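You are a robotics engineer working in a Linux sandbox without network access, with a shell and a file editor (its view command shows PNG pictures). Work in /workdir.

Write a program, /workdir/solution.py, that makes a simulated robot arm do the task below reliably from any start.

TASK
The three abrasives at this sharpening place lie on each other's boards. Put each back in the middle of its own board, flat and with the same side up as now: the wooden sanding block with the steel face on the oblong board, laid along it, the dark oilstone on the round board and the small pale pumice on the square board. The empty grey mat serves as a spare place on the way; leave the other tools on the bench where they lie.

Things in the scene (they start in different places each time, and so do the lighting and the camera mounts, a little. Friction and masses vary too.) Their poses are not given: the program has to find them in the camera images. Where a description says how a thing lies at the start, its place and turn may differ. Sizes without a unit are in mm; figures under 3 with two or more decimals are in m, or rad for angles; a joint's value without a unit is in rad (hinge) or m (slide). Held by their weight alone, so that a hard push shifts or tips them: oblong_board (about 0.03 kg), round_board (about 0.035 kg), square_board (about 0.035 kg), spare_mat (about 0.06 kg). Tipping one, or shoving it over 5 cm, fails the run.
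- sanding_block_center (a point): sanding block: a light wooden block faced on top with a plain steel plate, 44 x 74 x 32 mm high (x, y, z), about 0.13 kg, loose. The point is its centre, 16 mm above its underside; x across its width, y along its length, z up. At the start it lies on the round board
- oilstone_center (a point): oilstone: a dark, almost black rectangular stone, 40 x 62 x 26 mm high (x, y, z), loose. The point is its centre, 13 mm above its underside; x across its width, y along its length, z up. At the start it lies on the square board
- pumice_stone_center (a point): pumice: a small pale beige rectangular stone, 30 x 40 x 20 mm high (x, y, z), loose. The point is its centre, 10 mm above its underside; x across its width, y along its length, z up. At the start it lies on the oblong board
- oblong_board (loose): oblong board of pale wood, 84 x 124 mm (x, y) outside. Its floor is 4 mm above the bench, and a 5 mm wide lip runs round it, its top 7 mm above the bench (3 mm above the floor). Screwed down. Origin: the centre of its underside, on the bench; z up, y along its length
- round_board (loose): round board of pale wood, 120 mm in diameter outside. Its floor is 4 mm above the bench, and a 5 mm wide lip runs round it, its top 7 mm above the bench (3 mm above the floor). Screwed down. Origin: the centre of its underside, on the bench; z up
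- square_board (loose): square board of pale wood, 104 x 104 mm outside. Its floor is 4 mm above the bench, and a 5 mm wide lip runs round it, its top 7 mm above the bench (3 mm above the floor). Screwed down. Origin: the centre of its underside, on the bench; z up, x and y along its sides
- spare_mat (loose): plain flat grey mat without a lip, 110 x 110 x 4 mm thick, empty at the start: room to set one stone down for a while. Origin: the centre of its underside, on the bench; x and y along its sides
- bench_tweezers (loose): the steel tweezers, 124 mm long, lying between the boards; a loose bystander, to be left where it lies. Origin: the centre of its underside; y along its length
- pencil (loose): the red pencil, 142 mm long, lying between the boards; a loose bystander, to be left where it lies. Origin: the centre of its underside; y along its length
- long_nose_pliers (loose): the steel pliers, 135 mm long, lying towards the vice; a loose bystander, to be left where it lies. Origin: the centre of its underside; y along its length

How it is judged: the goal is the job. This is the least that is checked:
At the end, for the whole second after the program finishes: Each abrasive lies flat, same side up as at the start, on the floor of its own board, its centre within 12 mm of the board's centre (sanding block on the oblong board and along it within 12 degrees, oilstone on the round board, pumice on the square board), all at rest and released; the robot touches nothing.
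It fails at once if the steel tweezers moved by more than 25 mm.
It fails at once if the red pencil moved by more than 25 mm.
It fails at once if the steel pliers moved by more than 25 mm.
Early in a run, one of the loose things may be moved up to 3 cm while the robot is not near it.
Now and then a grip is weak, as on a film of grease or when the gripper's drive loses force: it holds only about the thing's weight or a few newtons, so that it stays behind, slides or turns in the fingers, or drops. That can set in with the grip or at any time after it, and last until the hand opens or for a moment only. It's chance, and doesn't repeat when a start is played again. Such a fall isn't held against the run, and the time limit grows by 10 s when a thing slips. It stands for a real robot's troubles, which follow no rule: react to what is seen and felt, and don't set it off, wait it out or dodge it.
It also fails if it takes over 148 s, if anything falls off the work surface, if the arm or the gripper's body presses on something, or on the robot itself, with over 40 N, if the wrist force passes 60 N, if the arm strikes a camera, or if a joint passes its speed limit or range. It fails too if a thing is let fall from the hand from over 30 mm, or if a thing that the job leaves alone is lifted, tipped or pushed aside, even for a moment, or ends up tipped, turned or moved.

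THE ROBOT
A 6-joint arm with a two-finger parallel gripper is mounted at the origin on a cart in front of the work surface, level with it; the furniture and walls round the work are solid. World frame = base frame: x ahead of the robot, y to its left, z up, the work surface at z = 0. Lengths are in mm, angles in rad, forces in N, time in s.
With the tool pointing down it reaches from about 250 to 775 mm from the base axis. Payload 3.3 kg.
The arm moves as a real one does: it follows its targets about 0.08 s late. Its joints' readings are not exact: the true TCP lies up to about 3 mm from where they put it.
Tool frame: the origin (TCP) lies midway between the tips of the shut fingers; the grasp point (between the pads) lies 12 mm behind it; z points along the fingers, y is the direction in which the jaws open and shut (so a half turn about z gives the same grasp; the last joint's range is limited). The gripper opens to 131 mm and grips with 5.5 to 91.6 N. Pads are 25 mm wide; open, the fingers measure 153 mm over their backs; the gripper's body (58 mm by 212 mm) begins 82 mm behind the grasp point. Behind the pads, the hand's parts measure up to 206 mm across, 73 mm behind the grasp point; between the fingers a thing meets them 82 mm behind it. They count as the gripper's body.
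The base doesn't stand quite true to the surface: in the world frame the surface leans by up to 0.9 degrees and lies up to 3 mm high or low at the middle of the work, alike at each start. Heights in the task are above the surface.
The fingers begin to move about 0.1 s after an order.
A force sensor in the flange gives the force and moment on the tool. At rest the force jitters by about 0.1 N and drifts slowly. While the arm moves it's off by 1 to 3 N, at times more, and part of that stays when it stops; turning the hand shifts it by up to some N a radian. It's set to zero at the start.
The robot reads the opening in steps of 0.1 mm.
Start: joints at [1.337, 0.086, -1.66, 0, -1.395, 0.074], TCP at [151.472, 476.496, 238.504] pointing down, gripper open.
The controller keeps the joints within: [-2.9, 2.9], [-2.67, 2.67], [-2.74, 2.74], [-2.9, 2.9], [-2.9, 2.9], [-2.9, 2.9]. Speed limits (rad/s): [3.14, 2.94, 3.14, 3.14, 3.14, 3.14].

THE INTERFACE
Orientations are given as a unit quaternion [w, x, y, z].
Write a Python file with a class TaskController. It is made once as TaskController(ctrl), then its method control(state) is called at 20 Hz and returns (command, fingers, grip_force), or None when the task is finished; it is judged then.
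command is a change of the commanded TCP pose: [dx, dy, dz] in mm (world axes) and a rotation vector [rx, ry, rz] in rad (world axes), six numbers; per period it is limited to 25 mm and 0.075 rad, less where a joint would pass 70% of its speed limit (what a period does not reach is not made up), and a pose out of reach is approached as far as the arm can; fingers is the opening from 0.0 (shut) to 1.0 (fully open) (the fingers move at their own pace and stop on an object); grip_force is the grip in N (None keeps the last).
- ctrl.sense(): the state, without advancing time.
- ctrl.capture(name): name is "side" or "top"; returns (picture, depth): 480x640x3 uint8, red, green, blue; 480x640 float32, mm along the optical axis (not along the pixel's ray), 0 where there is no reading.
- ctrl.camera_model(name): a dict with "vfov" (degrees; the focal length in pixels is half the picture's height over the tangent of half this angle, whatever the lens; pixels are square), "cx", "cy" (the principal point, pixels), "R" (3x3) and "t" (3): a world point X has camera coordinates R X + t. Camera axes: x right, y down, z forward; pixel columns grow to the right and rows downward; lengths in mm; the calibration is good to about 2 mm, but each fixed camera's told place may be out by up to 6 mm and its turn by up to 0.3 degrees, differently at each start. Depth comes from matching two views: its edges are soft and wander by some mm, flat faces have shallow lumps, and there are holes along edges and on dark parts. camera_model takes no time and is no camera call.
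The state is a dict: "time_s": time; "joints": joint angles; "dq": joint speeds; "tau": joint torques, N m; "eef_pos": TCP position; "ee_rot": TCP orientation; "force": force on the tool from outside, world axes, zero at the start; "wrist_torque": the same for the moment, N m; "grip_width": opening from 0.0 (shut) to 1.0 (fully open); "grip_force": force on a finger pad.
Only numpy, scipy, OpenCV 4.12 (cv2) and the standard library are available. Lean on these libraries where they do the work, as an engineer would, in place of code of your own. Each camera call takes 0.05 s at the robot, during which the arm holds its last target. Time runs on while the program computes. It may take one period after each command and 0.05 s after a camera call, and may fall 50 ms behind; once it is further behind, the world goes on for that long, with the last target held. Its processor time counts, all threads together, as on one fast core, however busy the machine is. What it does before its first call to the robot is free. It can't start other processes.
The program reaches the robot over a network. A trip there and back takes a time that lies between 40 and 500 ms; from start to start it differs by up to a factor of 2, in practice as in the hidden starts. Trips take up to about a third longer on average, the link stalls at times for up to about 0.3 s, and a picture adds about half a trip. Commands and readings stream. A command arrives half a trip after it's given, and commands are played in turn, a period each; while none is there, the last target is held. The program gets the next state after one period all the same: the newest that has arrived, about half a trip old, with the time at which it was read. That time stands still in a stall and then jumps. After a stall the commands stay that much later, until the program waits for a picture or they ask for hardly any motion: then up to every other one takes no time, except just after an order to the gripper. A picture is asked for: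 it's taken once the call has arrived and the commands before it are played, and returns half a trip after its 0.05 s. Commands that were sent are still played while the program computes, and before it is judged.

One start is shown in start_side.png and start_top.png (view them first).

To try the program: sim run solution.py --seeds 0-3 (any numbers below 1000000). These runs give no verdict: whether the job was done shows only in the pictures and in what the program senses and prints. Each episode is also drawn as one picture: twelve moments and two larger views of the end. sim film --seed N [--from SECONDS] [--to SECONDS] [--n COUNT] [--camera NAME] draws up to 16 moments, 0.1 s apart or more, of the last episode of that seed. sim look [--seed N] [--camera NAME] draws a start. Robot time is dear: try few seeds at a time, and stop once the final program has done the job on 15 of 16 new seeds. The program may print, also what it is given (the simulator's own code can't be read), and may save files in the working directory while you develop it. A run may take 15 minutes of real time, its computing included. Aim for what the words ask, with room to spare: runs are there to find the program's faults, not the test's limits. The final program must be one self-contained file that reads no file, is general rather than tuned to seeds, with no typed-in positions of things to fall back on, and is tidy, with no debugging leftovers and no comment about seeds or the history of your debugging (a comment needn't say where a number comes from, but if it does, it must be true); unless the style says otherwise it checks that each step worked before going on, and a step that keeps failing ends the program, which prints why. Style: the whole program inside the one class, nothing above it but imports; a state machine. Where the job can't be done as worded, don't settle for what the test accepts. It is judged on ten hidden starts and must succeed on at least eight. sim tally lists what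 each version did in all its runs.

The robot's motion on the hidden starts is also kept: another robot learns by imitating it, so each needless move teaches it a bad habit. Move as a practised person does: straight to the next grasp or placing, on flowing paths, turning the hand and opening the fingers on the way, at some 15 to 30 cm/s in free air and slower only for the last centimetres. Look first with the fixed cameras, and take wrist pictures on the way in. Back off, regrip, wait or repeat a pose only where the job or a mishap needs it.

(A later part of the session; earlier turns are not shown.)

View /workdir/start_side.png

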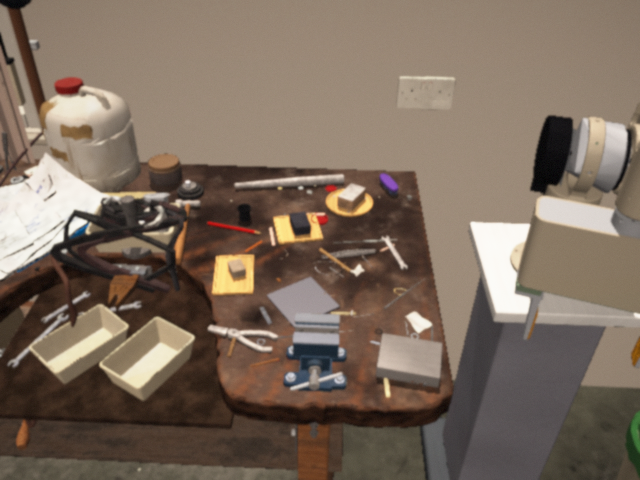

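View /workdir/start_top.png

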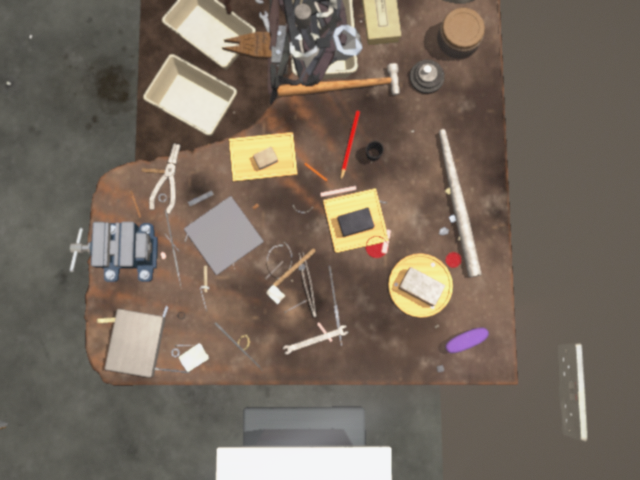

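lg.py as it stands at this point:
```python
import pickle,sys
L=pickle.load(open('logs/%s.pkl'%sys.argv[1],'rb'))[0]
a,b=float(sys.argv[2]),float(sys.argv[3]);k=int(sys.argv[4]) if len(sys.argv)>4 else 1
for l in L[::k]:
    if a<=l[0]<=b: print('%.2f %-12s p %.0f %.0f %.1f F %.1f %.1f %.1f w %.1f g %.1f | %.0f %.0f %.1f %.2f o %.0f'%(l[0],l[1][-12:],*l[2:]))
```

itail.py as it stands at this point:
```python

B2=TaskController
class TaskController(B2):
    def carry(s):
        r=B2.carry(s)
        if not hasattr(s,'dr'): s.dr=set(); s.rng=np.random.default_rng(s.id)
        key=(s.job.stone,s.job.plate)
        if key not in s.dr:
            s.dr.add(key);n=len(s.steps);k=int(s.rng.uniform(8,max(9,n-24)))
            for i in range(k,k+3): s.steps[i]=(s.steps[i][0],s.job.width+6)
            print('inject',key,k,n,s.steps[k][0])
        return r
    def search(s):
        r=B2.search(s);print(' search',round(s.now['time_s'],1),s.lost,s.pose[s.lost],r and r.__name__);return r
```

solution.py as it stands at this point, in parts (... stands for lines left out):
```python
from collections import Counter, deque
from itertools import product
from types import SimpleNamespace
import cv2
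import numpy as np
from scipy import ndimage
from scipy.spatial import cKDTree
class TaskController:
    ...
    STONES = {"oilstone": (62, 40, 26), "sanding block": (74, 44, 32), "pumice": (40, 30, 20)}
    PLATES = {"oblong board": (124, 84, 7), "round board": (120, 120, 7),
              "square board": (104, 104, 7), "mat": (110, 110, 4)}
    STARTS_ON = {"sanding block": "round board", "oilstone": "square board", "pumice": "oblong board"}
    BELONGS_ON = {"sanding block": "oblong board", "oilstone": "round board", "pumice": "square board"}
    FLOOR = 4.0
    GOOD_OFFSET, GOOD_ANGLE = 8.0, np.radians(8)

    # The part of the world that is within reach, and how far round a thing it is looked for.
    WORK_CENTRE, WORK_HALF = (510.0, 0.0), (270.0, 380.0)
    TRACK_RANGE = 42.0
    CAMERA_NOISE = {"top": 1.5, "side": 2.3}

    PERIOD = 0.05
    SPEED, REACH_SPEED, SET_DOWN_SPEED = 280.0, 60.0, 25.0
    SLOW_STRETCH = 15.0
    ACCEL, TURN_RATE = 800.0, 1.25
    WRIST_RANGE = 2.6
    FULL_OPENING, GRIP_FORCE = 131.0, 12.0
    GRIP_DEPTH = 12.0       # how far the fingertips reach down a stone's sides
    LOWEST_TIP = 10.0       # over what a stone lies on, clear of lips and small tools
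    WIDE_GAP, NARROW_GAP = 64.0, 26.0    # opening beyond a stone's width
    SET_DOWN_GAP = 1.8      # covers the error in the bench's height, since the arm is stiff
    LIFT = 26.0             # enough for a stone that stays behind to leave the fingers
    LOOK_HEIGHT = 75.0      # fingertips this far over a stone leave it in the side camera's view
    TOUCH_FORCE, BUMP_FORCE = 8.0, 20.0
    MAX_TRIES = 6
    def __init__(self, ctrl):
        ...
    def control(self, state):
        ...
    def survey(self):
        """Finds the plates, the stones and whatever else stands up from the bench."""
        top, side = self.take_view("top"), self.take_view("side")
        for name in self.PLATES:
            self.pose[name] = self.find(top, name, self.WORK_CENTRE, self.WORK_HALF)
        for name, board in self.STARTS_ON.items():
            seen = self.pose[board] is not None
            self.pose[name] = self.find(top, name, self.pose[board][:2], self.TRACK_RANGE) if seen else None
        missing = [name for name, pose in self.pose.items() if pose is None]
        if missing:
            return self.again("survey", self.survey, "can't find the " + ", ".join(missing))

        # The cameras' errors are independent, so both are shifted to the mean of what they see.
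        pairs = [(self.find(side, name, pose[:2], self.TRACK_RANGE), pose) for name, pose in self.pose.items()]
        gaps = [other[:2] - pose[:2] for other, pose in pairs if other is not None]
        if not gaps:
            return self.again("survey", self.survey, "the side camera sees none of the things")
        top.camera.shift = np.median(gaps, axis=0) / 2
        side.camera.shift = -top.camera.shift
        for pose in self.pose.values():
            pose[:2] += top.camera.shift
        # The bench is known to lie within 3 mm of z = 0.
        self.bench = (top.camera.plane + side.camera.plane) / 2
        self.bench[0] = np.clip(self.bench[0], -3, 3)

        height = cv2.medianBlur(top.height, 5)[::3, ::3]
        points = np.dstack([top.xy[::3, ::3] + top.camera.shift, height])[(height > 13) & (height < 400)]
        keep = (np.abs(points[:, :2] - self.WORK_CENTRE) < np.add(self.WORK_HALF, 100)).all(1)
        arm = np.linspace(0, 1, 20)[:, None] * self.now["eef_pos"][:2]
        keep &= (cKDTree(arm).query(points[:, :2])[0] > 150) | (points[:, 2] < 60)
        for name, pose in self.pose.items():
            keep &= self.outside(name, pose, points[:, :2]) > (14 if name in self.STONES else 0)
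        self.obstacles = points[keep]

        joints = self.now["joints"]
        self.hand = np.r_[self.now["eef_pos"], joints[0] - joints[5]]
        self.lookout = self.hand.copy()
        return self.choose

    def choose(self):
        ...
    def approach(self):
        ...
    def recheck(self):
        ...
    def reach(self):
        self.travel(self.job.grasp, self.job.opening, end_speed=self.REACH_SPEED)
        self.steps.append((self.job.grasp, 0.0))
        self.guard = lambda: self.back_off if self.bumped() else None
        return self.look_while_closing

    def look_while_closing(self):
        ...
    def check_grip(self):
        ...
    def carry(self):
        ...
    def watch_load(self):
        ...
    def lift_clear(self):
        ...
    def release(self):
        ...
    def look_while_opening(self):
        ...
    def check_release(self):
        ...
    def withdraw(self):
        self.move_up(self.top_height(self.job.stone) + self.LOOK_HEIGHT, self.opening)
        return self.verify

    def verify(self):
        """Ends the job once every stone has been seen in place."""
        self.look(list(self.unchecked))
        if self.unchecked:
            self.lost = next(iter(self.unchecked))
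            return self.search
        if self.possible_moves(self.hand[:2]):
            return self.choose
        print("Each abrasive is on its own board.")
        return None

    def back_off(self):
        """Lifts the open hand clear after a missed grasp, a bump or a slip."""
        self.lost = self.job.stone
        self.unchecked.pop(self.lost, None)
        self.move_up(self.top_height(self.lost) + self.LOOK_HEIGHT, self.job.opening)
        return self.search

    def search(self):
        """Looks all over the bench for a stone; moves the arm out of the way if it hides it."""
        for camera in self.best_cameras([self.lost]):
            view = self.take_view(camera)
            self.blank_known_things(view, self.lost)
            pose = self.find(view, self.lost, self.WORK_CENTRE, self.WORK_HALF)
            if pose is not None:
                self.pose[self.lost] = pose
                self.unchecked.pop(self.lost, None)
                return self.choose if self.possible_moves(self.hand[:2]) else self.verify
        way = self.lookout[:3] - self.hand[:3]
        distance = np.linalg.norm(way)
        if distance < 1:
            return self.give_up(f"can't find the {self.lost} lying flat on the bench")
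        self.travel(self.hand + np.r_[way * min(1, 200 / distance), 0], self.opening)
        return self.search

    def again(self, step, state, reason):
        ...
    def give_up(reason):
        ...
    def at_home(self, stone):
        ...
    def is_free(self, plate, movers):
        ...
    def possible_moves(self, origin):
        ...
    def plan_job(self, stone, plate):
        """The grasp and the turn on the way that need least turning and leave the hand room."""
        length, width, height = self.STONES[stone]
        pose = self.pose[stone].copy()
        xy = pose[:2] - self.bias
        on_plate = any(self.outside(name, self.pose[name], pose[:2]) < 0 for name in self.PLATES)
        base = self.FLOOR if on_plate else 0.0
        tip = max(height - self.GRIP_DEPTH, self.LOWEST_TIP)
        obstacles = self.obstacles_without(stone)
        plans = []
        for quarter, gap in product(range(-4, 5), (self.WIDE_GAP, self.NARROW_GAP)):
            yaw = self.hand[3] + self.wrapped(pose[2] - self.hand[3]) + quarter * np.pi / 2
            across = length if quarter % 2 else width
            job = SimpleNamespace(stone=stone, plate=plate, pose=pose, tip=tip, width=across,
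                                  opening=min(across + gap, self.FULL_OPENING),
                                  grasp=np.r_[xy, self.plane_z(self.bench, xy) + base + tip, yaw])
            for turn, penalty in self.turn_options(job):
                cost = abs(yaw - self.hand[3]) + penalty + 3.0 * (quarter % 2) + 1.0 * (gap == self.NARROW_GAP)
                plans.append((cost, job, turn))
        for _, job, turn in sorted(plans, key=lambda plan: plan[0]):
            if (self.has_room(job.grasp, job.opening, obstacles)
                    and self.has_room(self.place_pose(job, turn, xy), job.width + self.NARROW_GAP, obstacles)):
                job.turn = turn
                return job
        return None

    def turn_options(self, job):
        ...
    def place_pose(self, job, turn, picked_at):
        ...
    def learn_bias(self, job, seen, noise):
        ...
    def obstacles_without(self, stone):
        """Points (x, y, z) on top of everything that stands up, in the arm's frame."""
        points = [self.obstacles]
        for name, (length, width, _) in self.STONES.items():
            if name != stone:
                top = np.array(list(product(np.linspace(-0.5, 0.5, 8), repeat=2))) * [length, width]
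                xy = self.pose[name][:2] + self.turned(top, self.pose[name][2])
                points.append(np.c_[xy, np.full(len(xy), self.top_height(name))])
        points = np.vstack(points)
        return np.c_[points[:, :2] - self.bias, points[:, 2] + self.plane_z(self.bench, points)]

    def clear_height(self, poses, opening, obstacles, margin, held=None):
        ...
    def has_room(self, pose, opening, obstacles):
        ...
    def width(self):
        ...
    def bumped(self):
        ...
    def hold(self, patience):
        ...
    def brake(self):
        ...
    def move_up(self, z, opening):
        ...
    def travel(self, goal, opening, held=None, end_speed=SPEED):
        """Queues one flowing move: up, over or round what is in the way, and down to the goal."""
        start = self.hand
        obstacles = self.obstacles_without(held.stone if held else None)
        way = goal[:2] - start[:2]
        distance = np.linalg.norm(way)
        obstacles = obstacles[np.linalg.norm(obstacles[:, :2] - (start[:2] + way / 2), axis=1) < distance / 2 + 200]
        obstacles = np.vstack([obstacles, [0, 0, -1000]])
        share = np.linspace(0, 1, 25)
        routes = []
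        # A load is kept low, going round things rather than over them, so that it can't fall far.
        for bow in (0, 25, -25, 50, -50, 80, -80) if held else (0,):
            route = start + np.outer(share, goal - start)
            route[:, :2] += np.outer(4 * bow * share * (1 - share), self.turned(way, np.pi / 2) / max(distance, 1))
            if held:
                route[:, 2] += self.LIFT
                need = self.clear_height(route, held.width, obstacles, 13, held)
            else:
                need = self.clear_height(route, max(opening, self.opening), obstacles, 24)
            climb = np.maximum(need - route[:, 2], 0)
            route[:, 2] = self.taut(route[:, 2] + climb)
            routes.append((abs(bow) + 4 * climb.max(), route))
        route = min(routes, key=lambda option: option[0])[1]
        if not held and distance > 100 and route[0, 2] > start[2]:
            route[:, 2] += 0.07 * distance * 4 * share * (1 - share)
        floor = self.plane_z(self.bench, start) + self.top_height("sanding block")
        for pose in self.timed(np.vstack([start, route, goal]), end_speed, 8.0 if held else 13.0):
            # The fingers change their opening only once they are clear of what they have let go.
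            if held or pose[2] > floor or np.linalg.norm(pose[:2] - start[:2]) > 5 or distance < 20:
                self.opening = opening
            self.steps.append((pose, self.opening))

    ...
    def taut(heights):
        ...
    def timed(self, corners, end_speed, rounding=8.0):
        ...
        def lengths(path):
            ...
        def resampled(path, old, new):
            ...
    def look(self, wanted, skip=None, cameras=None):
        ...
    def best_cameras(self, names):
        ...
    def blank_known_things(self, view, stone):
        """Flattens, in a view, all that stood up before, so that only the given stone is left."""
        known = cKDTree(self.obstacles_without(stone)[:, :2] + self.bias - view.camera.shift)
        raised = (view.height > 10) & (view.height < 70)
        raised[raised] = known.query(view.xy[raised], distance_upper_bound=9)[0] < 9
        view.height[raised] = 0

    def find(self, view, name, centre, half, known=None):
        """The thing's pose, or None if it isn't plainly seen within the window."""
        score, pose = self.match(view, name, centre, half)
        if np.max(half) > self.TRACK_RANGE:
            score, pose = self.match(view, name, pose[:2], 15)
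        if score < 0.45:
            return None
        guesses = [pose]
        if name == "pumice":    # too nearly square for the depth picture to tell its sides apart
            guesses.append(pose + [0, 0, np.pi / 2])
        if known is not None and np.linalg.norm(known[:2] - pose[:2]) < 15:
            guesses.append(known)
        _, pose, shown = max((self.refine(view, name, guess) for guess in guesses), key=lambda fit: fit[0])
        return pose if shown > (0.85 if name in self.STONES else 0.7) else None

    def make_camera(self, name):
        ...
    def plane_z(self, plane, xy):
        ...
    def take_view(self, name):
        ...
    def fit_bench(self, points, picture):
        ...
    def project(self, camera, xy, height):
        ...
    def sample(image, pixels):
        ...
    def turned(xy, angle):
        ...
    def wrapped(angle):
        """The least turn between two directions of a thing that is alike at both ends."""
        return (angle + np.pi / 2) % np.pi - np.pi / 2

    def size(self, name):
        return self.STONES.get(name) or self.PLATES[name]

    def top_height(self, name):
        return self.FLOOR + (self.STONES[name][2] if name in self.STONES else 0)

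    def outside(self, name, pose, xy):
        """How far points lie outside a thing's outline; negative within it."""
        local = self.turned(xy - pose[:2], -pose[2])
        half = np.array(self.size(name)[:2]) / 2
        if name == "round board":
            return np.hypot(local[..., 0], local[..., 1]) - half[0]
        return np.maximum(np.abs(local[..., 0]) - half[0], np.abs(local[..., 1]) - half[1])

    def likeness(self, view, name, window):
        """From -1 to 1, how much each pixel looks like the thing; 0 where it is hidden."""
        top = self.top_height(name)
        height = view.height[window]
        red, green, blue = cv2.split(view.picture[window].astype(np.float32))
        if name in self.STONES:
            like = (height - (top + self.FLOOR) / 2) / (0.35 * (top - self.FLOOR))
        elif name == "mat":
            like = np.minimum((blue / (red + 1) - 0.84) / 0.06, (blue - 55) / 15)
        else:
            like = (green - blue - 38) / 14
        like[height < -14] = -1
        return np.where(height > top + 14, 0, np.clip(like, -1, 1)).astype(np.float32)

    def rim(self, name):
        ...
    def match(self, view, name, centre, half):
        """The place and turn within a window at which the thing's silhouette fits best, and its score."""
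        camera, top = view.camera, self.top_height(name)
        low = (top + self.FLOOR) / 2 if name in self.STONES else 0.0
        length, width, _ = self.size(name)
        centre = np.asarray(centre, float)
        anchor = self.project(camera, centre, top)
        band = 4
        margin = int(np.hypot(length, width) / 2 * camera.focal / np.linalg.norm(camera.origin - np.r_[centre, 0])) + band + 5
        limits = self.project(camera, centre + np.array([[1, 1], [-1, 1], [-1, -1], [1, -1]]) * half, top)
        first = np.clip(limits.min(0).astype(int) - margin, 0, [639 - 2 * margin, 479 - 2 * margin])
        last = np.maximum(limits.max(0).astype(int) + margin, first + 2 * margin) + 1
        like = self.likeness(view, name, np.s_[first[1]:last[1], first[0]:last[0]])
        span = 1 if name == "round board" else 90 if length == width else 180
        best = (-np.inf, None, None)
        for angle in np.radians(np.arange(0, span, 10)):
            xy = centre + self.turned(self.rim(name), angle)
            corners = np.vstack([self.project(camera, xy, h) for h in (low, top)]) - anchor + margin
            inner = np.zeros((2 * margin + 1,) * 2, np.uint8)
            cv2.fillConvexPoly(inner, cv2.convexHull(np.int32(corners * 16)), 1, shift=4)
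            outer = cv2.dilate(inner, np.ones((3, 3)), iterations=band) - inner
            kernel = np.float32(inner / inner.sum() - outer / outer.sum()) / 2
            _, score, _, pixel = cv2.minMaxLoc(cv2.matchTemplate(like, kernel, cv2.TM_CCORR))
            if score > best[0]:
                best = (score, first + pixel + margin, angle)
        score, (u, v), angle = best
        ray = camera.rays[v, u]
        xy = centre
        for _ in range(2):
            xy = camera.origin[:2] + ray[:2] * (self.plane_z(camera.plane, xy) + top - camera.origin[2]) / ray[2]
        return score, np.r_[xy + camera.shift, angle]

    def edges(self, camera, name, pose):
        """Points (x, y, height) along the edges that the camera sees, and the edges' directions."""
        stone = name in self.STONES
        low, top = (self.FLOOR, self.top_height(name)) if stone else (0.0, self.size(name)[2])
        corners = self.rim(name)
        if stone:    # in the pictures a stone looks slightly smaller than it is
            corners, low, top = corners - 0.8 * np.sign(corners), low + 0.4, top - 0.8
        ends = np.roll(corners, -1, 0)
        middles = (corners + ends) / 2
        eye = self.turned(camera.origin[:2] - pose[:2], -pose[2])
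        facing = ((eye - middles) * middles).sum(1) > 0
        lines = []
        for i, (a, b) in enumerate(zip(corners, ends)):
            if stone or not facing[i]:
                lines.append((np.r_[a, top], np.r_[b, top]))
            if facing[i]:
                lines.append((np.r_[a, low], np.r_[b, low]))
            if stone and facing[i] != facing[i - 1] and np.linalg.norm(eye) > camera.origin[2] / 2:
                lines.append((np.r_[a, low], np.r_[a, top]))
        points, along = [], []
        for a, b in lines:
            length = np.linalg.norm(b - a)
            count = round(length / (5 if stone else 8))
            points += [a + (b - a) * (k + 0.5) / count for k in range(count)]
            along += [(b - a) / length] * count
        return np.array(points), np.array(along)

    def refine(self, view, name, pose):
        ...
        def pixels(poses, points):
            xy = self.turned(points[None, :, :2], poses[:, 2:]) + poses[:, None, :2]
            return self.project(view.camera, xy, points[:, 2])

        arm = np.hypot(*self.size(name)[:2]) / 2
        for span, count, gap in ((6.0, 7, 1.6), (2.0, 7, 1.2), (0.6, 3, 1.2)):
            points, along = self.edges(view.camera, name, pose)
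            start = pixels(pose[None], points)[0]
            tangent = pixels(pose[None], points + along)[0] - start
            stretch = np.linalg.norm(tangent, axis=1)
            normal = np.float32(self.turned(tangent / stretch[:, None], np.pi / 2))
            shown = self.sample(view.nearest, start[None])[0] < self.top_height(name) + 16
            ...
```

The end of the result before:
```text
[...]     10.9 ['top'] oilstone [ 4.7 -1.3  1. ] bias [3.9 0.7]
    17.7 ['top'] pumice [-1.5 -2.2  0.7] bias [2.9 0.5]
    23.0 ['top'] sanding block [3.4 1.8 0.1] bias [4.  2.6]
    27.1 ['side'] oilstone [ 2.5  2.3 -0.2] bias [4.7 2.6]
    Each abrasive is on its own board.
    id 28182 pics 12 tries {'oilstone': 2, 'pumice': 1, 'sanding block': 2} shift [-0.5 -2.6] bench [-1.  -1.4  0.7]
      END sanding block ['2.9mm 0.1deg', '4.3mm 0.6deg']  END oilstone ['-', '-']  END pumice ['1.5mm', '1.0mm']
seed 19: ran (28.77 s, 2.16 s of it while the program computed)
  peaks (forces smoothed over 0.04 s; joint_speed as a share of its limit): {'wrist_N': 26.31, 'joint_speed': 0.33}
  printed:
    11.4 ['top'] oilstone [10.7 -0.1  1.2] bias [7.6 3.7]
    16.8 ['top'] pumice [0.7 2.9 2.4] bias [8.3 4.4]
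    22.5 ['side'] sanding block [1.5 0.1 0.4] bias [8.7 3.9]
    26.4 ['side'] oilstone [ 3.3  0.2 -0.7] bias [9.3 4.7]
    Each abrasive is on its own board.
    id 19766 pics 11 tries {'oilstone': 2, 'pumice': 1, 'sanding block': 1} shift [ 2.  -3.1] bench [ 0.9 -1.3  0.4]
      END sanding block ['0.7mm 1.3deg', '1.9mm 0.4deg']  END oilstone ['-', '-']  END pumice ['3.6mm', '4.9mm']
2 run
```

```bash
cd /workdir; cat > sv.py <<'E'
import pickle,sys,numpy as np,cv2
T=[]
for a in sys.argv[1:]:
    f,t0,k=a.split(':');L,V,M=pickle.load(open('logs/%s.pkl'%f,'rb'))
    for n,tm,p,P,h in [v for v in V if v[1]>=float(t0)][:int(k)]:
        im=p[0][(np.s_[90:350,170:490] if n=='top' else np.s_[120:380,150:470])][...,::-1]
        im=cv2.resize(im,None,fx=2,fy=2,interpolation=cv2.INTER_CUBIC);cv2.putText(im,'%s %s %.1f'%(f,n,tm),(5,20),0,.7,(0,255,0),2);T.append(im)
T+=[T[0]*0]*(-len(T)%3)
cv2.imwrite('a.png',np.vstack([np.hstack(T[i:i+3]) for i in range(0,len(T),3)]))
E
python3 sv.py 27205:13:3 11835:16:3 24207:23.5:3; python3 lg.py 28182 16 23 2 | cut -c1-110 | head -50
```

View /workdir/a.png

```text
16.03 hile_closing p 591 78 101.1 F -0.7 -2.5 0.1 w 108.0 g 0.0 | 542 3 86.0 1.89 o 108
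16.12 hile_closing p 577 57 97.5 F 0.7 0.4 -1.7 w 108.0 g 0.0 | 527 -19 81.8 1.91 o 108
16.23 hile_closing p 562 34 93.4 F 0.1 -0.6 -0.3 w 108.0 g 0.0 | 512 -42 77.6 1.92 o 108
16.32 hile_closing p 547 11 89.2 F 0.5 -1.0 -0.7 w 108.0 g 0.0 | 497 -65 73.4 1.94 o 108
16.39 hile_closing p 537 -4 86.4 F -0.2 -0.7 0.7 w 108.0 g 0.0 | 482 -87 69.2 1.96 o 108
16.52 hile_closing p 517 -34 80.8 F 2.8 -1.3 -0.0 w 108.0 g 0.0 | 468 -109 65.0 1.97 o 108
16.62 hile_closing p 502 -57 76.6 F -0.2 -1.9 -0.6 w 108.0 g 0.0 | 456 -127 60.7 1.99 o 108
16.72 hile_closing p 488 -77 72.8 F 0.0 -0.9 0.5 w 108.0 g 0.0 | 450 -136 52.0 2.00 o 108
16.82 hile_closing p 473 -100 68.6 F -0.1 -2.5 -1.8 w 108.0 g 0.0 | 448 -139 40.6 2.00 o 108
16.91 hile_closing p 461 -118 65.0 F -1.4 -1.5 -1.0 w 108.0 g 0.0 | 448 -139 34.0 2.00 o 108
17.01 hile_closing p 453 -131 60.2 F -1.1 -1.7 -0.0 w 108.0 g 0.0 | 448 -139 28.1 2.00 o 108
17.12 hile_closing p 451 -138 50.6 F 0.1 -1.9 0.4 w 108.0 g 0.0 | 448 -139 23.5 2.00 o 108
17.21 hile_closing p 449 -139 41.0 F -0.7 -1.6 -0.6 w 108.0 g 0.0 | 448 -139 23.0 2.00 o 0
17.86 check_grip   p 448 -139 23.0 F -0.9 -2.2 1.1 w 46.1 g 1.6 | 448 -139 23.0 2.00 o 0
17.97 release      p 448 -139 23.0 F 0.5 -1.2 0.1 w 43.9 g 11.9 | 448 -139 25.4 2.00 o 0
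18.09 release      p 448 -139 23.0 F 0.1 -1.2 0.1 w 43.9 g 11.9 | 448 -139 34.8 2.00 o 0
18.18 release      p 448 -139 23.0 F 0.3 -1.3 -0.2 w 43.9 g 11.9 | 451 -139 45.3 2.00 o 0
18.29 release      p 448 -139 23.3 F -0.2 -1.9 -1.2 w 43.9 g 11.9 | 462 -138 48.0 1.99 o 0
18.39 release      p 445 -138 28.2 F -1.0 -0.9 -3.2 w 43.9 g 11.9 | 482 -136 47.3 1.98 o 0
18.49 release      p 447 -139 40.5 F -1.6 -1.3 -0.3 w 43.9 g 11.9 | 507 -134 45.9 1.97 o 0
18.59 release      p 459 -140 50.6 F -1.7 -2.1 -0.2 w 43.9 g 11.9 | 535 -132 44.6 1.96 o 0
18.68 release      p 475 -140 53.2 F -0.6 -2.8 -0.1 w 43.9 g 11.9 | 562 -130 43.2 1.95 o 0
18.80 release      p 500 -138 51.0 F -1.4 -1.2 -2.2 w 43.9 g 11.9 | 589 -128 41.8 1.94 o 0
18.88 release      p 520 -136 49.5 F -1.8 -1.6 -2.7 w 43.9 g 11.9 | 616 -126 40.4 1.92 o 0
18.99 release      p 551 -134 48.0 F -0.6 -0.7 -0.6 w 43.9 g 11.9 | 640 -124 39.2 1.91 o 0
19.07 release      p 573 -132 46.8 F 0.8 -1.6 -0.9 w 43.9 g 11.9 | 657 -122 37.5 1.91 o 0
19.19 release      p 605 -130 45.3 F 0.1 -1.0 -1.3 w 43.9 g 11.9 | 664 -122 31.4 1.90 o 0
19.27 release      p 627 -128 44.2 F 2.5 -0.9 -2.7 w 43.9 g 11.9 | 665 -122 26.2 1.90 o 0
19.40 release      p 654 -126 42.1 F 1.4 -1.1 -0.4 w 43.9 g 11.9 | 665 -122 23.8 1.90 o 0
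19.48 release      p 664 -125 39.1 F 1.7 -0.7 -0.4 w 43.9 g 11.9 | 665 -122 21.3 1.90 o 0
19.58 release      p 665 -124 31.7 F -0.3 -1.6 -2.7 w 43.9 g 11.9 | 665 -122 18.9 1.90 o 0
19.69 release      p 666 -123 28.0 F -0.2 -1.3 -1.0 w 43.9 g 11.9 | 665 -122 16.4 1.90 o 0
19.79 release      p 667 -122 26.0 F 0.0 -0.9 -0.4 w 43.9 g 11.9 | 665 -122 14.0 1.90 o 0
19.88 release      p 666 -122 23.4 F -0.8 -1.2 -0.2 w 43.9 g 11.9 | 666 -122 12.2 1.90 o 0
19.99 hile_closing p 666 -122 20.7 F -4.3 -0.9 21.8 w 43.9 g 12.1 | 665 -122 12.7 1.90 o 70
20.68 hile_closing p 665 -121 12.7 F -0.2 -1.0 0.5 w 70.0 g 0.0 | 665 -122 18.7 1.90 o 70
20.77 hile_closing p 665 -121 12.7 F -0.0 -1.0 0.4 w 70.0 g 0.0 | 665 -121 32.7 1.90 o 104
20.87 hile_closing p 665 -121 12.7 F -0.0 -1.1 0.3 w 70.0 g 0.0 | 663 -119 49.7 1.90 o 104
20.97 hile_closing p 665 -121 12.8 F 0.5 -1.3 -0.3 w 70.0 g 0.0 | 655 -110 59.6 1.90 o 104
21.07 hile_closing p 662 -121 18.9 F -1.4 -0.8 -3.2 w 70.0 g 0.0 | 641 -93 65.7 1.89 o 104
21.18 hile_closing p 662 -120 37.4 F 0.3 -1.3 0.2 w 79.5 g 0.0 | 623 -72 70.8 1.88 o 104
21.27 hile_closing p 663 -115 57.5 F 0.9 -1.5 3.0 w 98.8 g 0.0 | 605 -51 74.5 1.87 o 104
21.38 hile_closing p 652 -102 67.5 F 0.7 -4.5 1.4 w 103.3 g 0.0 | 587 -30 76.8 1.86 o 104
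21.44 hile_closing p 639 -89 70.3 F -0.1 -4.1 -0.5 w 103.8 g 0.0 | 569 -9 77.7 1.86 o 104
21.57 hile_closing p 614 -61 76.0 F 0.3 -2.7 1.1 w 103.9 g 0.0 | 550 12 77.1 1.85 o 104
21.67 hile_closing p 598 -41 79.3 F -0.6 -1.7 0.8 w 104.1 g 0.0 | 532 34 75.2 1.84 o 104
21.76 hile_closing p 581 -22 81.0 F 1.7 -2.1 -1.2 w 104.1 g 0.0 | 514 55 71.9 1.83 o 104
21.88 hile_closing p 560 3 81.2 F 0.3 -1.9 0.8 w 104.1 g 0.0 | 496 76 67.3 1.82 o 104
21.96 hile_closing p 545 21 80.3 F -0.7 -0.3 -1.2 w 104.1 g 0.0 | 479 95 61.6 1.81 o 104
22.08 hile_closing p 522 47 77.0 F -0.6 -0.5 -0.9 w 104.1 g 0.0 | 468 109 54.2 1.81 o 104
```

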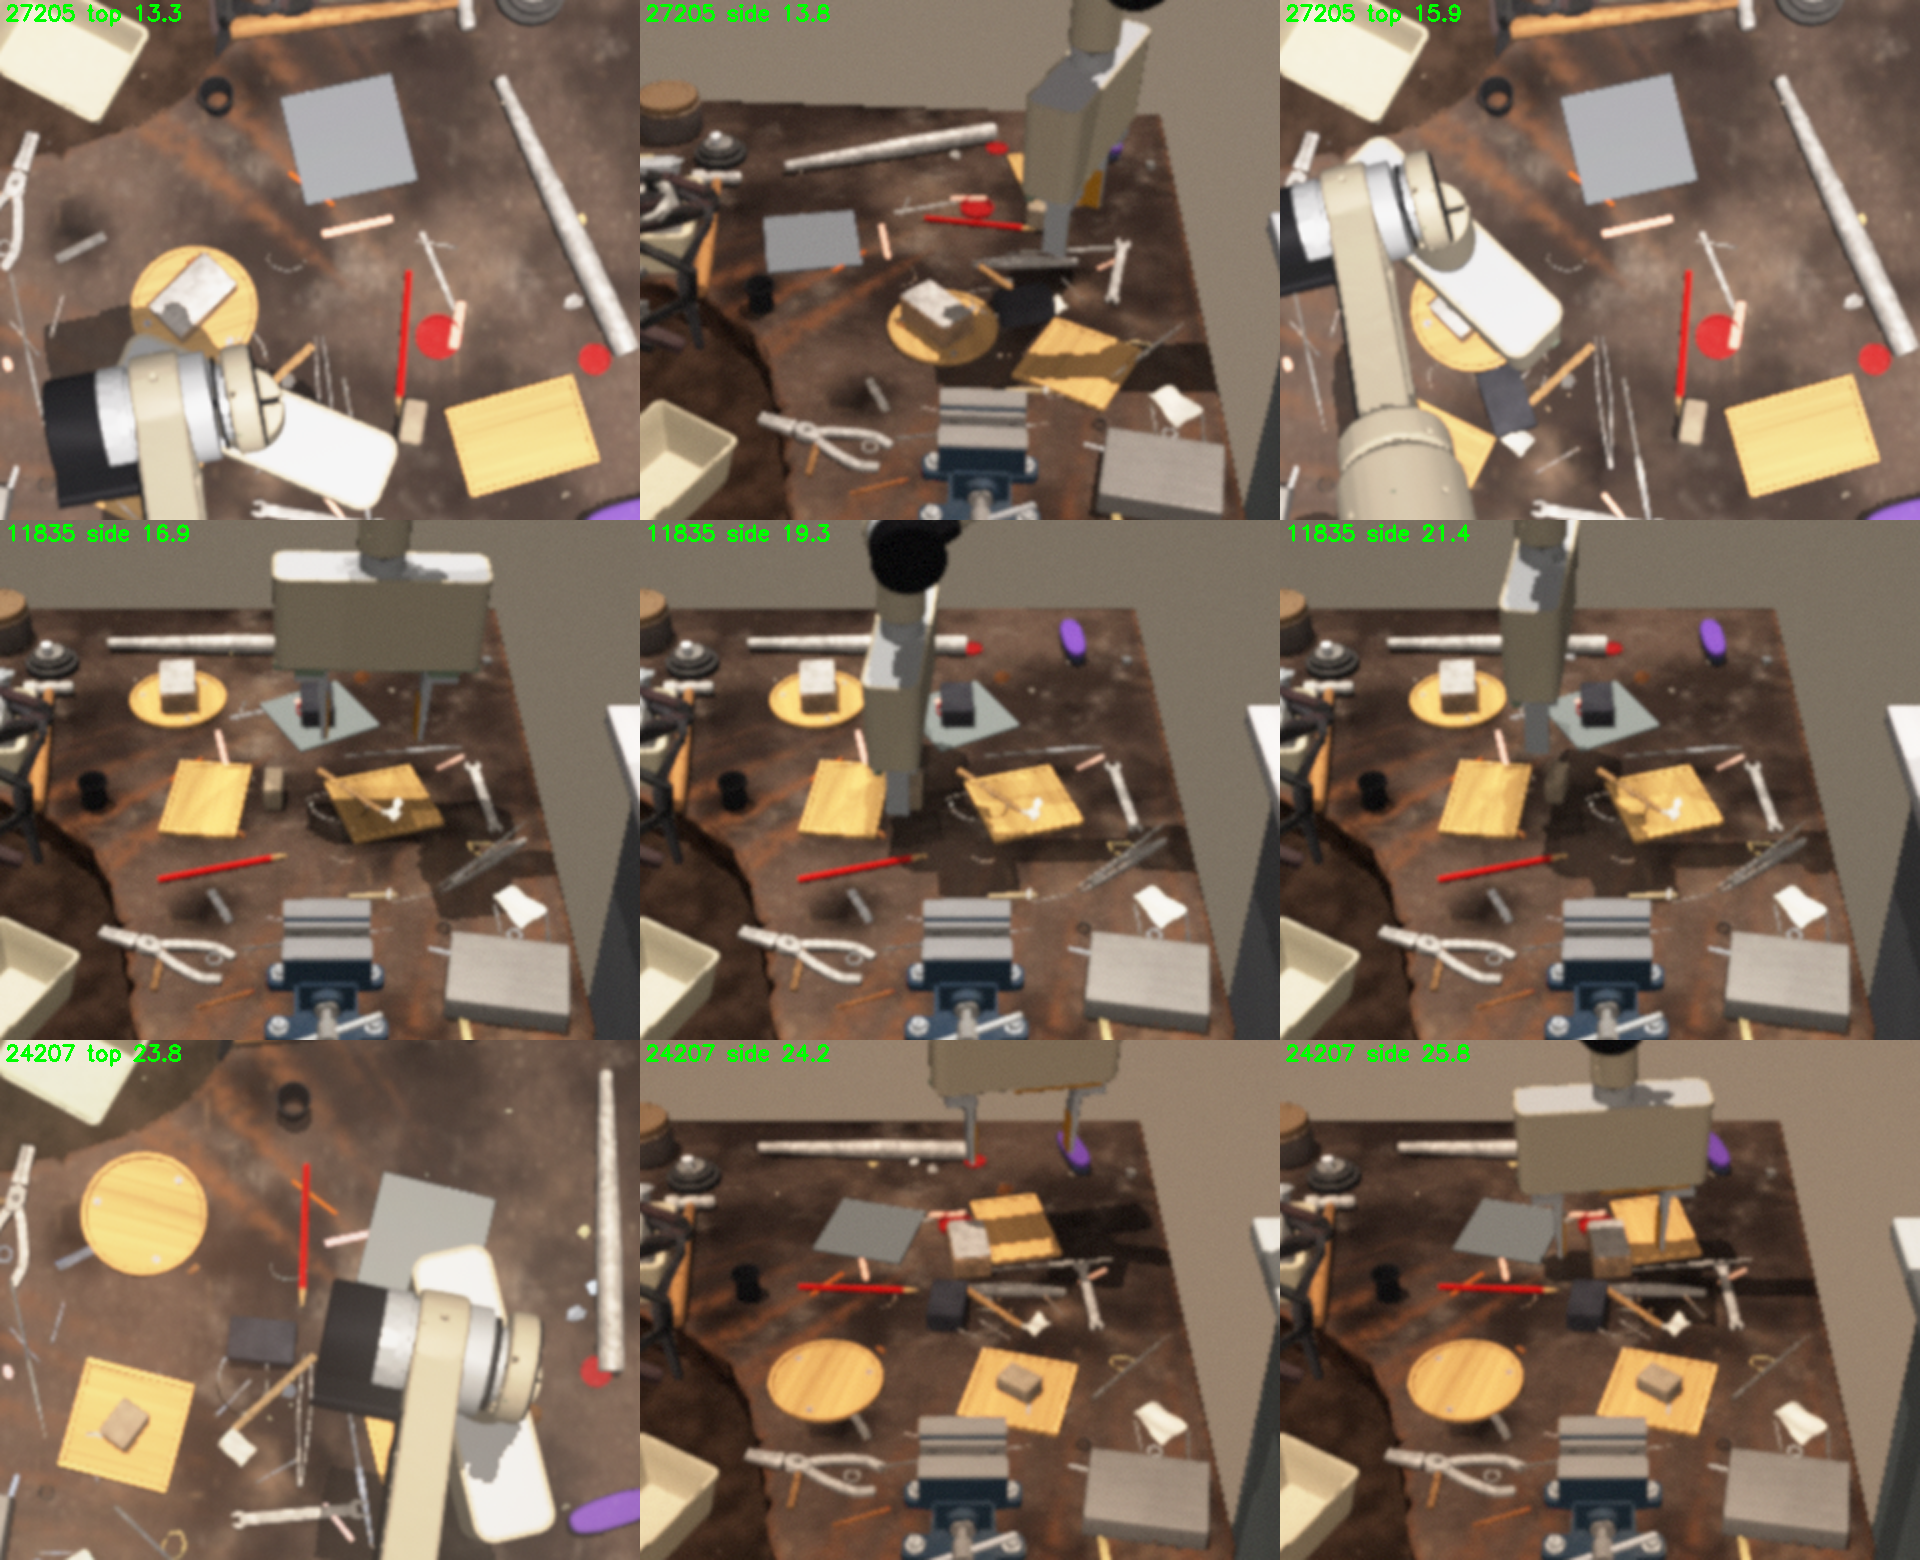

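```bash
cd /workdir; python3 - <<'E'
s=open('solution.py').read()
def R(a,b,n=1):
    global s
    assert s.count(a)==n,(s.count(a),a)
    s=s.replace(a,b)
R('''    def top_height(self, name):
        return self.FLOOR + (self.STONES[name][2] if name in self.STONES else 0)
''','''    def levels(self, name, xy):
        """The heights of a thing's underside and top, were it to lie at this place."""
        on_plate = name in self.STONES and any(self.outside(plate, self.pose[plate], xy) < 0 for plate in self.PLATES)
        base = self.FLOOR if on_plate else 0.0
        return base, base + self.size(name)[2]
''')
R('''    def likeness(self, view, name, window):''','''    def likeness(self, view, name, window, base, top):''')
R('''        top = self.top_height(name)
        height = view.height[window]''','''        height = view.height[window]''')
R("(height - (top + self.FLOOR) / 2) / (0.35 * (top - self.FLOOR))","(height - (top + base) / 2) / (0.35 * (top - base))")
R('''        camera, top = view.camera, self.top_height(name)
        low = (top + self.FLOOR) / 2 if name in self.STONES else 0.0
        length, width, _ = self.size(name)
        centre = np.asarray(centre, float)
''','''        camera, centre = view.camera, np.asarray(centre, float)
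        base, top = self.levels(name, centre)
        low = (top + base) / 2 if name in self.STONES else base
        length, width, _ = self.size(name)
''')
R("first[0]:last[0]])","first[0]:last[0]], base, top)")
R("(self.FLOOR, self.top_height(name)) if stone else (0.0, self.size(name)[2])","self.levels(name, pose[:2])")
R("< self.top_height(name) + 16","< points[:, 2].max() + 16")
R('''        on_plate = any(self.outside(name, self.pose[name], pose[:2]) < 0 for name in self.PLATES)
        base = self.FLOOR if on_plate else 0.0
''','''        base, _ = self.levels(stone, pose[:2])
''')
R("np.full(len(xy), self.top_height(name))","np.full(len(xy), self.levels(name, self.pose[name][:2])[1])")
R('''        floor = self.plane_z(self.bench, start) + self.top_height("sanding block")
''','')
R("            if held or pose[2] > floor or np.linalg.norm(pose[:2] - start[:2]) > 5 or distance < 20:","            if pose[2] > start[2] + self.GRIP_DEPTH or start[2] > goal[2] + self.LIFT:")
R("self.move_up(self.top_height(self.job.stone) + self.LOOK_HEIGHT, self.opening)","self.move_up(self.job.place[2] + self.GRIP_DEPTH + self.LOOK_HEIGHT, self.opening)")
R("self.move_up(self.top_height(self.lost) + self.LOOK_HEIGHT, self.job.opening)","self.move_up(self.job.grasp[2] + self.GRIP_DEPTH + self.LOOK_HEIGHT, self.job.opening)")
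R("            self.lost = next(iter(self.unchecked))\n            return self.search","            return self.start_search(next(iter(self.unchecked)))")
R('''        self.lost = self.job.stone
        self.unchecked.pop(self.lost, None)
''','')
i=s.index("        return self.search\n\n    def search(");j=s.index("        way = self.lookout")
s=s[:i]+'''        return self.start_search(self.job.stone)

    def start_search(self, stone):
        """Sets the window to search: from where the stone last lay to where the hand is."""
        self.unchecked.pop(stone, None)
        ends = np.array([self.pose[stone][:2], self.hand[:2]])
        self.lost = (stone, ends.mean(0), np.ptp(ends, axis=0) / 2 + self.SEARCH_RANGE)
        return self.search

    def search(self):
        """Looks for a lost stone, and moves the arm out of the way if it may be hiding it."""
        stone, centre, half = self.lost
        for camera in self.best_cameras([stone]):
            view = self.take_view(camera)
            self.blank_known_things(view, stone)
            pose = self.find(view, stone, centre, half)
            if pose is not None and self.lies_flat(view, stone, pose):
                self.pose[stone] = pose
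                return self.choose if self.possible_moves(self.hand[:2]) else self.verify
'''+s[j:]
R('''f"can't find the {self.lost} lying flat on the bench"''','''f"the {stone} can't be found lying flat; it may have fallen on its side"''')
R("    TRACK_RANGE = 42.0\n","    TRACK_RANGE, SEARCH_RANGE = 42.0, 100.0\n")
R('''        if score < 0.45:
''','''        if score < 0.45 or (np.abs(pose[:2] - centre) > np.add(half, 10)).any():
''')
R('''    def find(self''','''    def lies_flat(self, view, stone, pose):
        """Whether a stone stands as high as it should; on its side it is at least 10 mm higher."""
        _, top = self.levels(stone, pose[:2])
        face = np.array(list(product(np.linspace(-0.25, 0.25, 5), repeat=2))) * self.STONES[stone][:2]
        pixels = self.project(view.camera, pose[:2] + self.turned(face, pose[2]), top)
        return abs(np.median(self.sample(view.height, pixels[None])) - top) < 6.5

    def find(self''')
R('''        self.guard = lambda: self.back_off if self.bumped() else None
        return self.look_while_closing
''','''        self.guard = self.watch_fingers
        return self.look_while_closing

    def watch_fingers(self):
        if not self.bumped():
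            return None
        print(f"The hand touched something on its way to the {self.job.stone}.")
        return self.back_off
''')
R('''        for name, board in self.STARTS_ON.items():
            seen = self.pose[board] is not None
            self.pose[name] = self.find(top, name, self.pose[board][:2], self.TRACK_RANGE) if seen else None
''','''        if all(self.pose[name] is not None for name in self.PLATES):
            for name, board in self.STARTS_ON.items():
                self.pose[name] = self.find(top, name, self.pose[board][:2], self.TRACK_RANGE)
''')
open('solution.py','w').write(s)
E
cat solution.py devtail.py > dev.py; sed -i 's/s.lost,s.pose\[s.lost\]/s.lost[0],s.pose[s.lost[0]]/' itail.py;  cat solution.py devtail.py itail.py > inj.py; sim run inj.py --seeds 16-17| grep -v drawn; sim run dev.py --seeds 20-31 | grep -v drawn
```

```text
seed 16: ran (41.14 s, 2.08 s of it while the program computed)
  peaks (forces smoothed over 0.04 s; joint_speed as a share of its limit): {'wrist_N': 3.67, 'joint_speed': 0.32}
  printed:
    inject ('oilstone', 'mat') 9 38 [458.2   2.5  48.    1.4]
    The oilstone slipped from the fingers.
     search 7.6 oilstone [467.2  -3.9   1.4] choose
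    14.9 ['side', 'top'] oilstone [-0.2  2.   1.7] bias [-0.4  0.1]
    inject ('pumice', 'square board') 9 39 [607.1  24.9  42.1   1.6]
    The pumice slipped from the fingers.
     search 17.4 pumice [643.9  23.4   1.6] search
     search 19.7 pumice [569.8  22.4   1.8] choose
    The fingers missed the pumice.
     search 23.3 pumice [579.3  13.2   1.4] choose
    The fingers missed the pumice.
     search 25.9 pumice [580.6  19.8   1.5] choose
    The fingers missed the pumice.
     search 28.6 pumice [586.3  28.1   1.6] choose
    The fingers missed the pumice.
     search 31.6 pumice [586.3  28.1   1.6] search
     search 33.5 pumice [591.   20.1   1.6] choose
    The fingers missed the pumice.
     search 37.2 pumice [591.   20.1   1.6] search
     search 38.8 pumice [599.1  30.    1.6] choose
    Stopped: the pumice won't stay in the hand or on its board.
    id 11835 pics 28 tries {'oilstone': 2, 'pumice': 7} shift [ 3.7 -0.1] bench [ 3.  -1.3  0. ]
      END sanding block ['203.0mm 8.4deg', '201.4mm 10.4deg']  END oilstone ['179.1mm', '-']  END pumice ['155.6mm', '149.9mm']
seed 17: ran (44.29 s, 3.39 s of it while the program computed)
  peaks (forces smoothed over 0.04 s; joint_speed as a share of its limit): {'wrist_N': 3.91, 'joint_speed': 0.56}
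  printed:
    inject ('oilstone', 'mat') 15 49 [511.8  51.8  47.7   1.4]
    The oilstone slipped from the fingers.
     search 8.3 oilstone [535.   26.1   1.5] choose
    inject ('pumice', 'square board') 9 45 [447.9 -95.   43.9  -0.8]
    The pumice slipped from the fingers.
     search 14.4 pumice [446.8 -92.9   2.3] choose
    21.6 ['side'] pumice [-1.9  3.   1.5] bias [0.4 0.3]
    inject ('sanding block', 'oblong board') 22 50 [522.8 -28.7  62.   -1.4]
    The sanding block slipped from the fingers.
     search 25.1 sanding block [650.8 142.2   1.6] search
     search 26.7 sanding block [503.3 -66.6   1.8] choose
    inject ('oilstone', 'round board') 8 36 [553.3  43.5  43.4  -1.6]
    The oilstone slipped from the fingers.
     search 30.9 oilstone [530.7  25.6   1.7] choose
    38.0 ['side', 'top'] oilstone [-4.   3.3 -5.2] bias [-2.   1.6]
    41.5 ['side'] sanding block [-0.5  2.5  1.6] bias [-2.   1.6]
    Each abrasive is on its own board.
    id 24207 pics 20 tries {'oilstone': 3, 'pumice': 2, 'sanding block': 2} shift [ 1.4 -3.8] bench [ 3.  -1.3  0.1]
      END sanding block ['-', '2.2mm 1.6deg']  END oilstone ['4.2mm', '4.3mm']  END pumice ['2.7mm', '1.6mm']
2 run
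seed 20: ran (28.7 s, 2.38 s of it while the program computed)
  peaks (forces smoothed over 0.04 s; joint_speed as a share of its limit): {'wrist_N': 3.33, 'joint_speed': 0.39}
  printed:
    10.9 ['top'] oilstone [ 3.3 -1.3  2.1] bias [ 2.3 -1.8]
    16.4 ['top'] pumice [ 1.3 -1.3  1.5] bias [ 3.  -2.3]
    21.7 ['top'] sanding block [2.7 3.3 0.8] bias [5.4 1.4]
    26.1 ['side'] oilstone [ 2.2 -0.5  0.1] bias [5.7 0.8]
    Each abrasive is on its own board.
    id 2498 pics 11 tries {'oilstone': 2, 'pumice': 1, 'sanding block': 1} shift [3.9 0.9] bench [ 3.  -1.4 -0. ]
      END sanding block ['3.6mm 0.8deg', '4.0mm 0.2deg']  END oilstone ['-', '2.1mm']  END pumice ['2.0mm', '1.4mm']
seed 21: ran (29.98 s, 2.47 s of it while the program computed)
  peaks (forces smoothed over 0.04 s; joint_speed as a share of its limit): {'wrist_N': 4.88, 'joint_speed': 0.36}
  printed:
    11.9 ['side'] oilstone [-2.  4.  0.] bias [-0.4  2.4]
    18.2 ['side'] pumice [-0.7  0.   6.1] bias [-0.5  2.6]
    23.1 ['side'] sanding block [-0.7  1.3  0.8] bias [-1.   2.4]
    27.4 ['side'] oilstone [-2.7  1.3  5.2] bias [-1.3  3.5]
    Each abrasive is on its own board.
    id 11385 pics 11 tries {'oilstone': 2, 'pumice': 1, 'sanding block': 1} shift [-5.3 -1.7] bench [ 3.  -1.3  0.3]
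      END sanding block ['0.8mm 0.2deg', '3.0mm -0.0deg']  END oilstone ['-', '3.8mm']  END pumice ['2.2mm', '2.3mm']
seed 22: ran (30.18 s, 2.33 s of it while the program computed)
  peaks (forces smoothed over 0.04 s; joint_speed as a share of its limit): {'wrist_N': 5.21, 'joint_speed': 0.37}
  printed:
    11.9 ['top'] oilstone [-1.3 -0.7 -1. ] bias [-1.3 -0.3]
    17.9 ['side'] pumice [0.  1.3 1.5] bias [-1.3  0. ]
    23.4 ['top'] sanding block [1.5 0.6 0.5] bias [-0.4  0.7]
    27.5 ['side'] oilstone [0.7 1.2 1.8] bias [-0.4  0.8]
    Each abrasive is on its own board.
    id 4359 pics 11 tries {'oilstone': 2, 'pumice': 1, 'sanding block': 1} shift [-0.6  2.3] bench [ 3.  -1.4  0.4]
      END sanding block ['-', '3.3mm 0.9deg']  END oilstone ['-', '3.3mm']  END pumice ['1.6mm', '2.5mm']
seed 23: ran (28.66 s, 2.43 s of it while the program computed)
  peaks (forces smoothed over 0.04 s; joint_speed as a share of its limit): {'wrist_N': 3.94, 'joint_speed': 0.44}
  printed:
    11.2 ['side'] oilstone [ 2.8 -4.2  6.4] bias [ 3.  -1.4]
    14.0 ['top'] oilstone MOVED [-1.3  4.  -7.2] bias [ 3.  -1.4]
    16.7 ['top'] pumice [-0.7  1.3  2.9] bias [ 2.7 -1.6]
    22.3 ['side'] sanding block [0.  0.7 0.9] bias [ 2.7 -1.6]
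    26.0 ['side'] oilstone [ 1.3 -2.1  1. ] bias [ 3.  -1.3]
    Each abrasive is on its own board.
    id 26032 pics 11 tries {'oilstone': 2, 'pumice': 1, 'sanding block': 1} shift [ 0.2 -0.1] bench [ 3.  -1.3  0.5]
      END sanding block ['0.6mm 0.6deg', '0.9mm -0.6deg']  END oilstone ['-', '1.3mm']  END pumice ['1.6mm', '1.2mm']
seed 24: ran (29.8 s, 1.96 s of it while the program computed)
  peaks (forces smoothed over 0.04 s; joint_speed as a share of its limit): {'wrist_N': 4.08, 'joint_speed': 0.33}
  printed:
    11.6 ['top'] oilstone [-0.8  2.2  1.1] bias [0.2 2.8]
    17.2 ['top'] pumice [ 2.  -0.7  1.5] bias [1.1 2. ]
    23.0 ['top'] sanding block [0.  1.3 0.9] bias [1.  2.4]
    27.2 ['side'] oilstone [-0.5  2.8  1. ] bias [0.8 2.5]
    Each abrasive is on its own board.
    id 26139 pics 11 tries {'oilstone': 2, 'pumice': 1, 'sanding block': 1} shift [ 3.7 -7.1] bench [-0.6 -1.5  0.2]
      END sanding block ['1.4mm 0.2deg', '2.3mm 1.1deg']  END oilstone ['-', '4.4mm']  END pumice ['2.1mm', '0.6mm']
seed 25: ran (29.27 s, 2.27 s of it while the program computed)
  peaks (forces smoothed over 0.04 s; joint_speed as a share of its limit): {'wrist_N': 3.56, 'joint_speed': 0.42}
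  printed:
    11.2 ['top'] oilstone [-9.4 -1.   2.1] bias [-6.6  1.8]
    17.1 ['side'] pumice [ 0.6 -0.5  2.2] bias [-6.5  1.5]
    22.3 ['top'] sanding block [4.7 0.  1.6] bias [-3.3  3.9]
    26.6 ['side'] oilstone [2.7 4.  0. ] bias [-3.3  4.2]
    Each abrasive is on its own board.
    id 16837 pics 11 tries {'oilstone': 2, 'pumice': 1, 'sanding block': 1} shift [0.5 3.3] bench [ 3.  -1.4  0.2]
      END sanding block ['-', '4.5mm 2.6deg']  END oilstone ['-', '5.6mm']  END pumice ['2.0mm', '1.2mm']
seed 26: ran (28.52 s, 2.33 s of it while the program computed)
  peaks (forces smoothed over 0.04 s; joint_speed as a share of its limit): {'wrist_N': 4.11, 'joint_speed': 0.29}
  printed:
    10.8 ['top'] oilstone [-1.4  1.5  0.2] bias [-1.6  0.6]
    16.5 ['top'] pumice [0.6 0.2 1.5] bias [-1.3  0.6]
    21.6 ['top'] sanding block [0.7 0.  0.1] bias [-1.   1.1]
    25.8 ['side'] oilstone [-0.8  2.5  0.4] bias [-1.3  1.4]
    Each abrasive is on its own board.
    id 9200 pics 11 tries {'oilstone': 2, 'pumice': 1, 'sanding block': 1} shift [ 3.5 -2.9] bench [ 0.1 -1.4  0.5]
      END sanding block ['1.5mm 0.6deg', '1.9mm 0.6deg']  END oilstone ['-', '3.7mm']  END pumice ['0.5mm', '-']
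seed 27: ran (29.17 s, 1.95 s of it while the program computed)
  peaks (forces smoothed over 0.04 s; joint_speed as a share of its limit): {'wrist_N': 4.03, 'joint_speed': 0.29}
  printed:
    11.7 ['top'] oilstone [-0.7  0.   1. ] bias [-0.6 -0.1]
    16.7 ['top'] pumice [0.7 0.7 0. ] bias [-0.2 -0. ]
    22.4 ['top'] sanding block [-1.3  2.   0.9] bias [-0.6  1.3]
    26.4 ['side'] oilstone [ 1.1  0.5 -1.8] bias [-0.4  1.6]
    Each abrasive is on its own board.
    id 21946 pics 11 tries {'oilstone': 2, 'pumice': 1, 'sanding block': 1} shift [-4.5  0.9] bench [ 3.  -1.4  0.2]
      END sanding block ['2.3mm 0.7deg', '4.5mm 1.8deg']  END oilstone ['-', '2.1mm']  END pumice ['1.0mm', '3.8mm']
seed 28: ran (31.44 s, 2.57 s of it while the program computed)
  peaks (forces smoothed over 0.04 s; joint_speed as a share of its limit): {'wrist_N': 4.94, 'joint_speed': 0.35}
  printed:
    12.6 ['side', 'top'] oilstone [2.7 2.7 0. ] bias [2.9 1. ]
    18.2 ['top'] pumice [-2.  -2.7  1.5] bias [1.6 0.7]
    24.4 ['side'] sanding block [-3.3  2.7  0.9] bias [0.6 3.4]
    28.5 ['side'] oilstone [ 2.7 -0.7 -1. ] bias [1.1 3.9]
    Each abrasive is on its own board.
    id 5758 pics 12 tries {'oilstone': 2, 'pumice': 1, 'sanding block': 1} shift [ 0.1 -1. ] bench [ 3.  -1.2  0.3]
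      END sanding block ['4.9mm 0.2deg', '5.8mm 1.8deg']  END oilstone ['-', '4.0mm']  END pumice ['3.3mm', '0.6mm']
seed 29: ran (29.92 s, 2.71 s of it while the program computed)
  peaks (forces smoothed over 0.04 s; joint_speed as a share of its limit): {'wrist_N': 3.86, 'joint_speed': 0.33}
  printed:
    11.0 ['top'] oilstone [0.7 2.  1. ] bias [1.1 0.3]
    17.2 ['side'] pumice [0.7 2.  1.4] bias [1.4 0.4]
    22.7 ['top'] sanding block [-0.1 -0.9  0.2] bias [1.5 0.4]
    27.1 ['side'] oilstone [ 1.3  0.  -1. ] bias [1.7 0.8]
    Each abrasive is on its own board.
    id 10316 pics 11 tries {'oilstone': 2, 'pumice': 1, 'sanding block': 1} shift [ 1.1 -0.1] bench [-3.  -1.7  0.5]
      END sanding block ['-', '1.7mm 1.0deg']  END oilstone ['-', '2.6mm']  END pumice ['1.3mm', '1.9mm']
seed 30: ran (32.62 s, 2.61 s of it while the program computed)
  peaks (forces smoothed over 0.04 s; joint_speed as a share of its limit): {'wrist_N': 3.18, 'joint_speed': 0.3}
  printed:
    12.8 ['top'] oilstone [ 1.3 -0.7  2. ] bias [ 1.1 -0.2]
    19.5 ['side', 'top'] pumice [2.  0.7 1.5] bias [ 2.1 -0.3]
    25.1 ['top'] sanding block [0.  1.3 0. ] bias [2. 0.]
    29.7 ['side'] oilstone [-1.   5.   1.1] bias [1.7 0.3]
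    Each abrasive is on its own board.
    id 2091 pics 12 tries {'oilstone': 2, 'pumice': 1, 'sanding block': 1} shift [5.1 0.4] bench [ 0.  -1.7  0.2]
      END sanding block ['2.8mm 0.2deg', '2.3mm -0.0deg']  END oilstone ['-', '5.8mm']  END pumice ['2.4mm', '-']
seed 31: ran (33.32 s, 2.4 s of it while the program computed)
  peaks (forces smoothed over 0.04 s; joint_speed as a share of its limit): {'wrist_N': 3.03, 'joint_speed': 0.4}
  printed:
    The oilstone slipped from the fingers.
    14.4 ['top'] oilstone [2.7 1.3 0. ] bias [2.3 0.5]
    20.4 ['top'] pumice [-1.7  0.2  3.1] bias [1.4 0.4]
    25.9 ['top'] sanding block [ 2.9  2.7 -0.1] bias [ 3.1 -0.5]
    30.4 ['side'] oilstone [1.3 0.7 0. ] bias [ 3.4 -0.2]
    Each abrasive is on its own board.
    id 21 pics 13 tries {'oilstone': 3, 'pumice': 1, 'sanding block': 1} shift [-5.5 -3.3] bench [ 3.  -1.4  0.2]
      END sanding block ['4.0mm -0.2deg', '5.7mm 1.6deg']  END oilstone ['-', '1.5mm']  END pumice ['1.6mm', '2.5mm']
12 run
```

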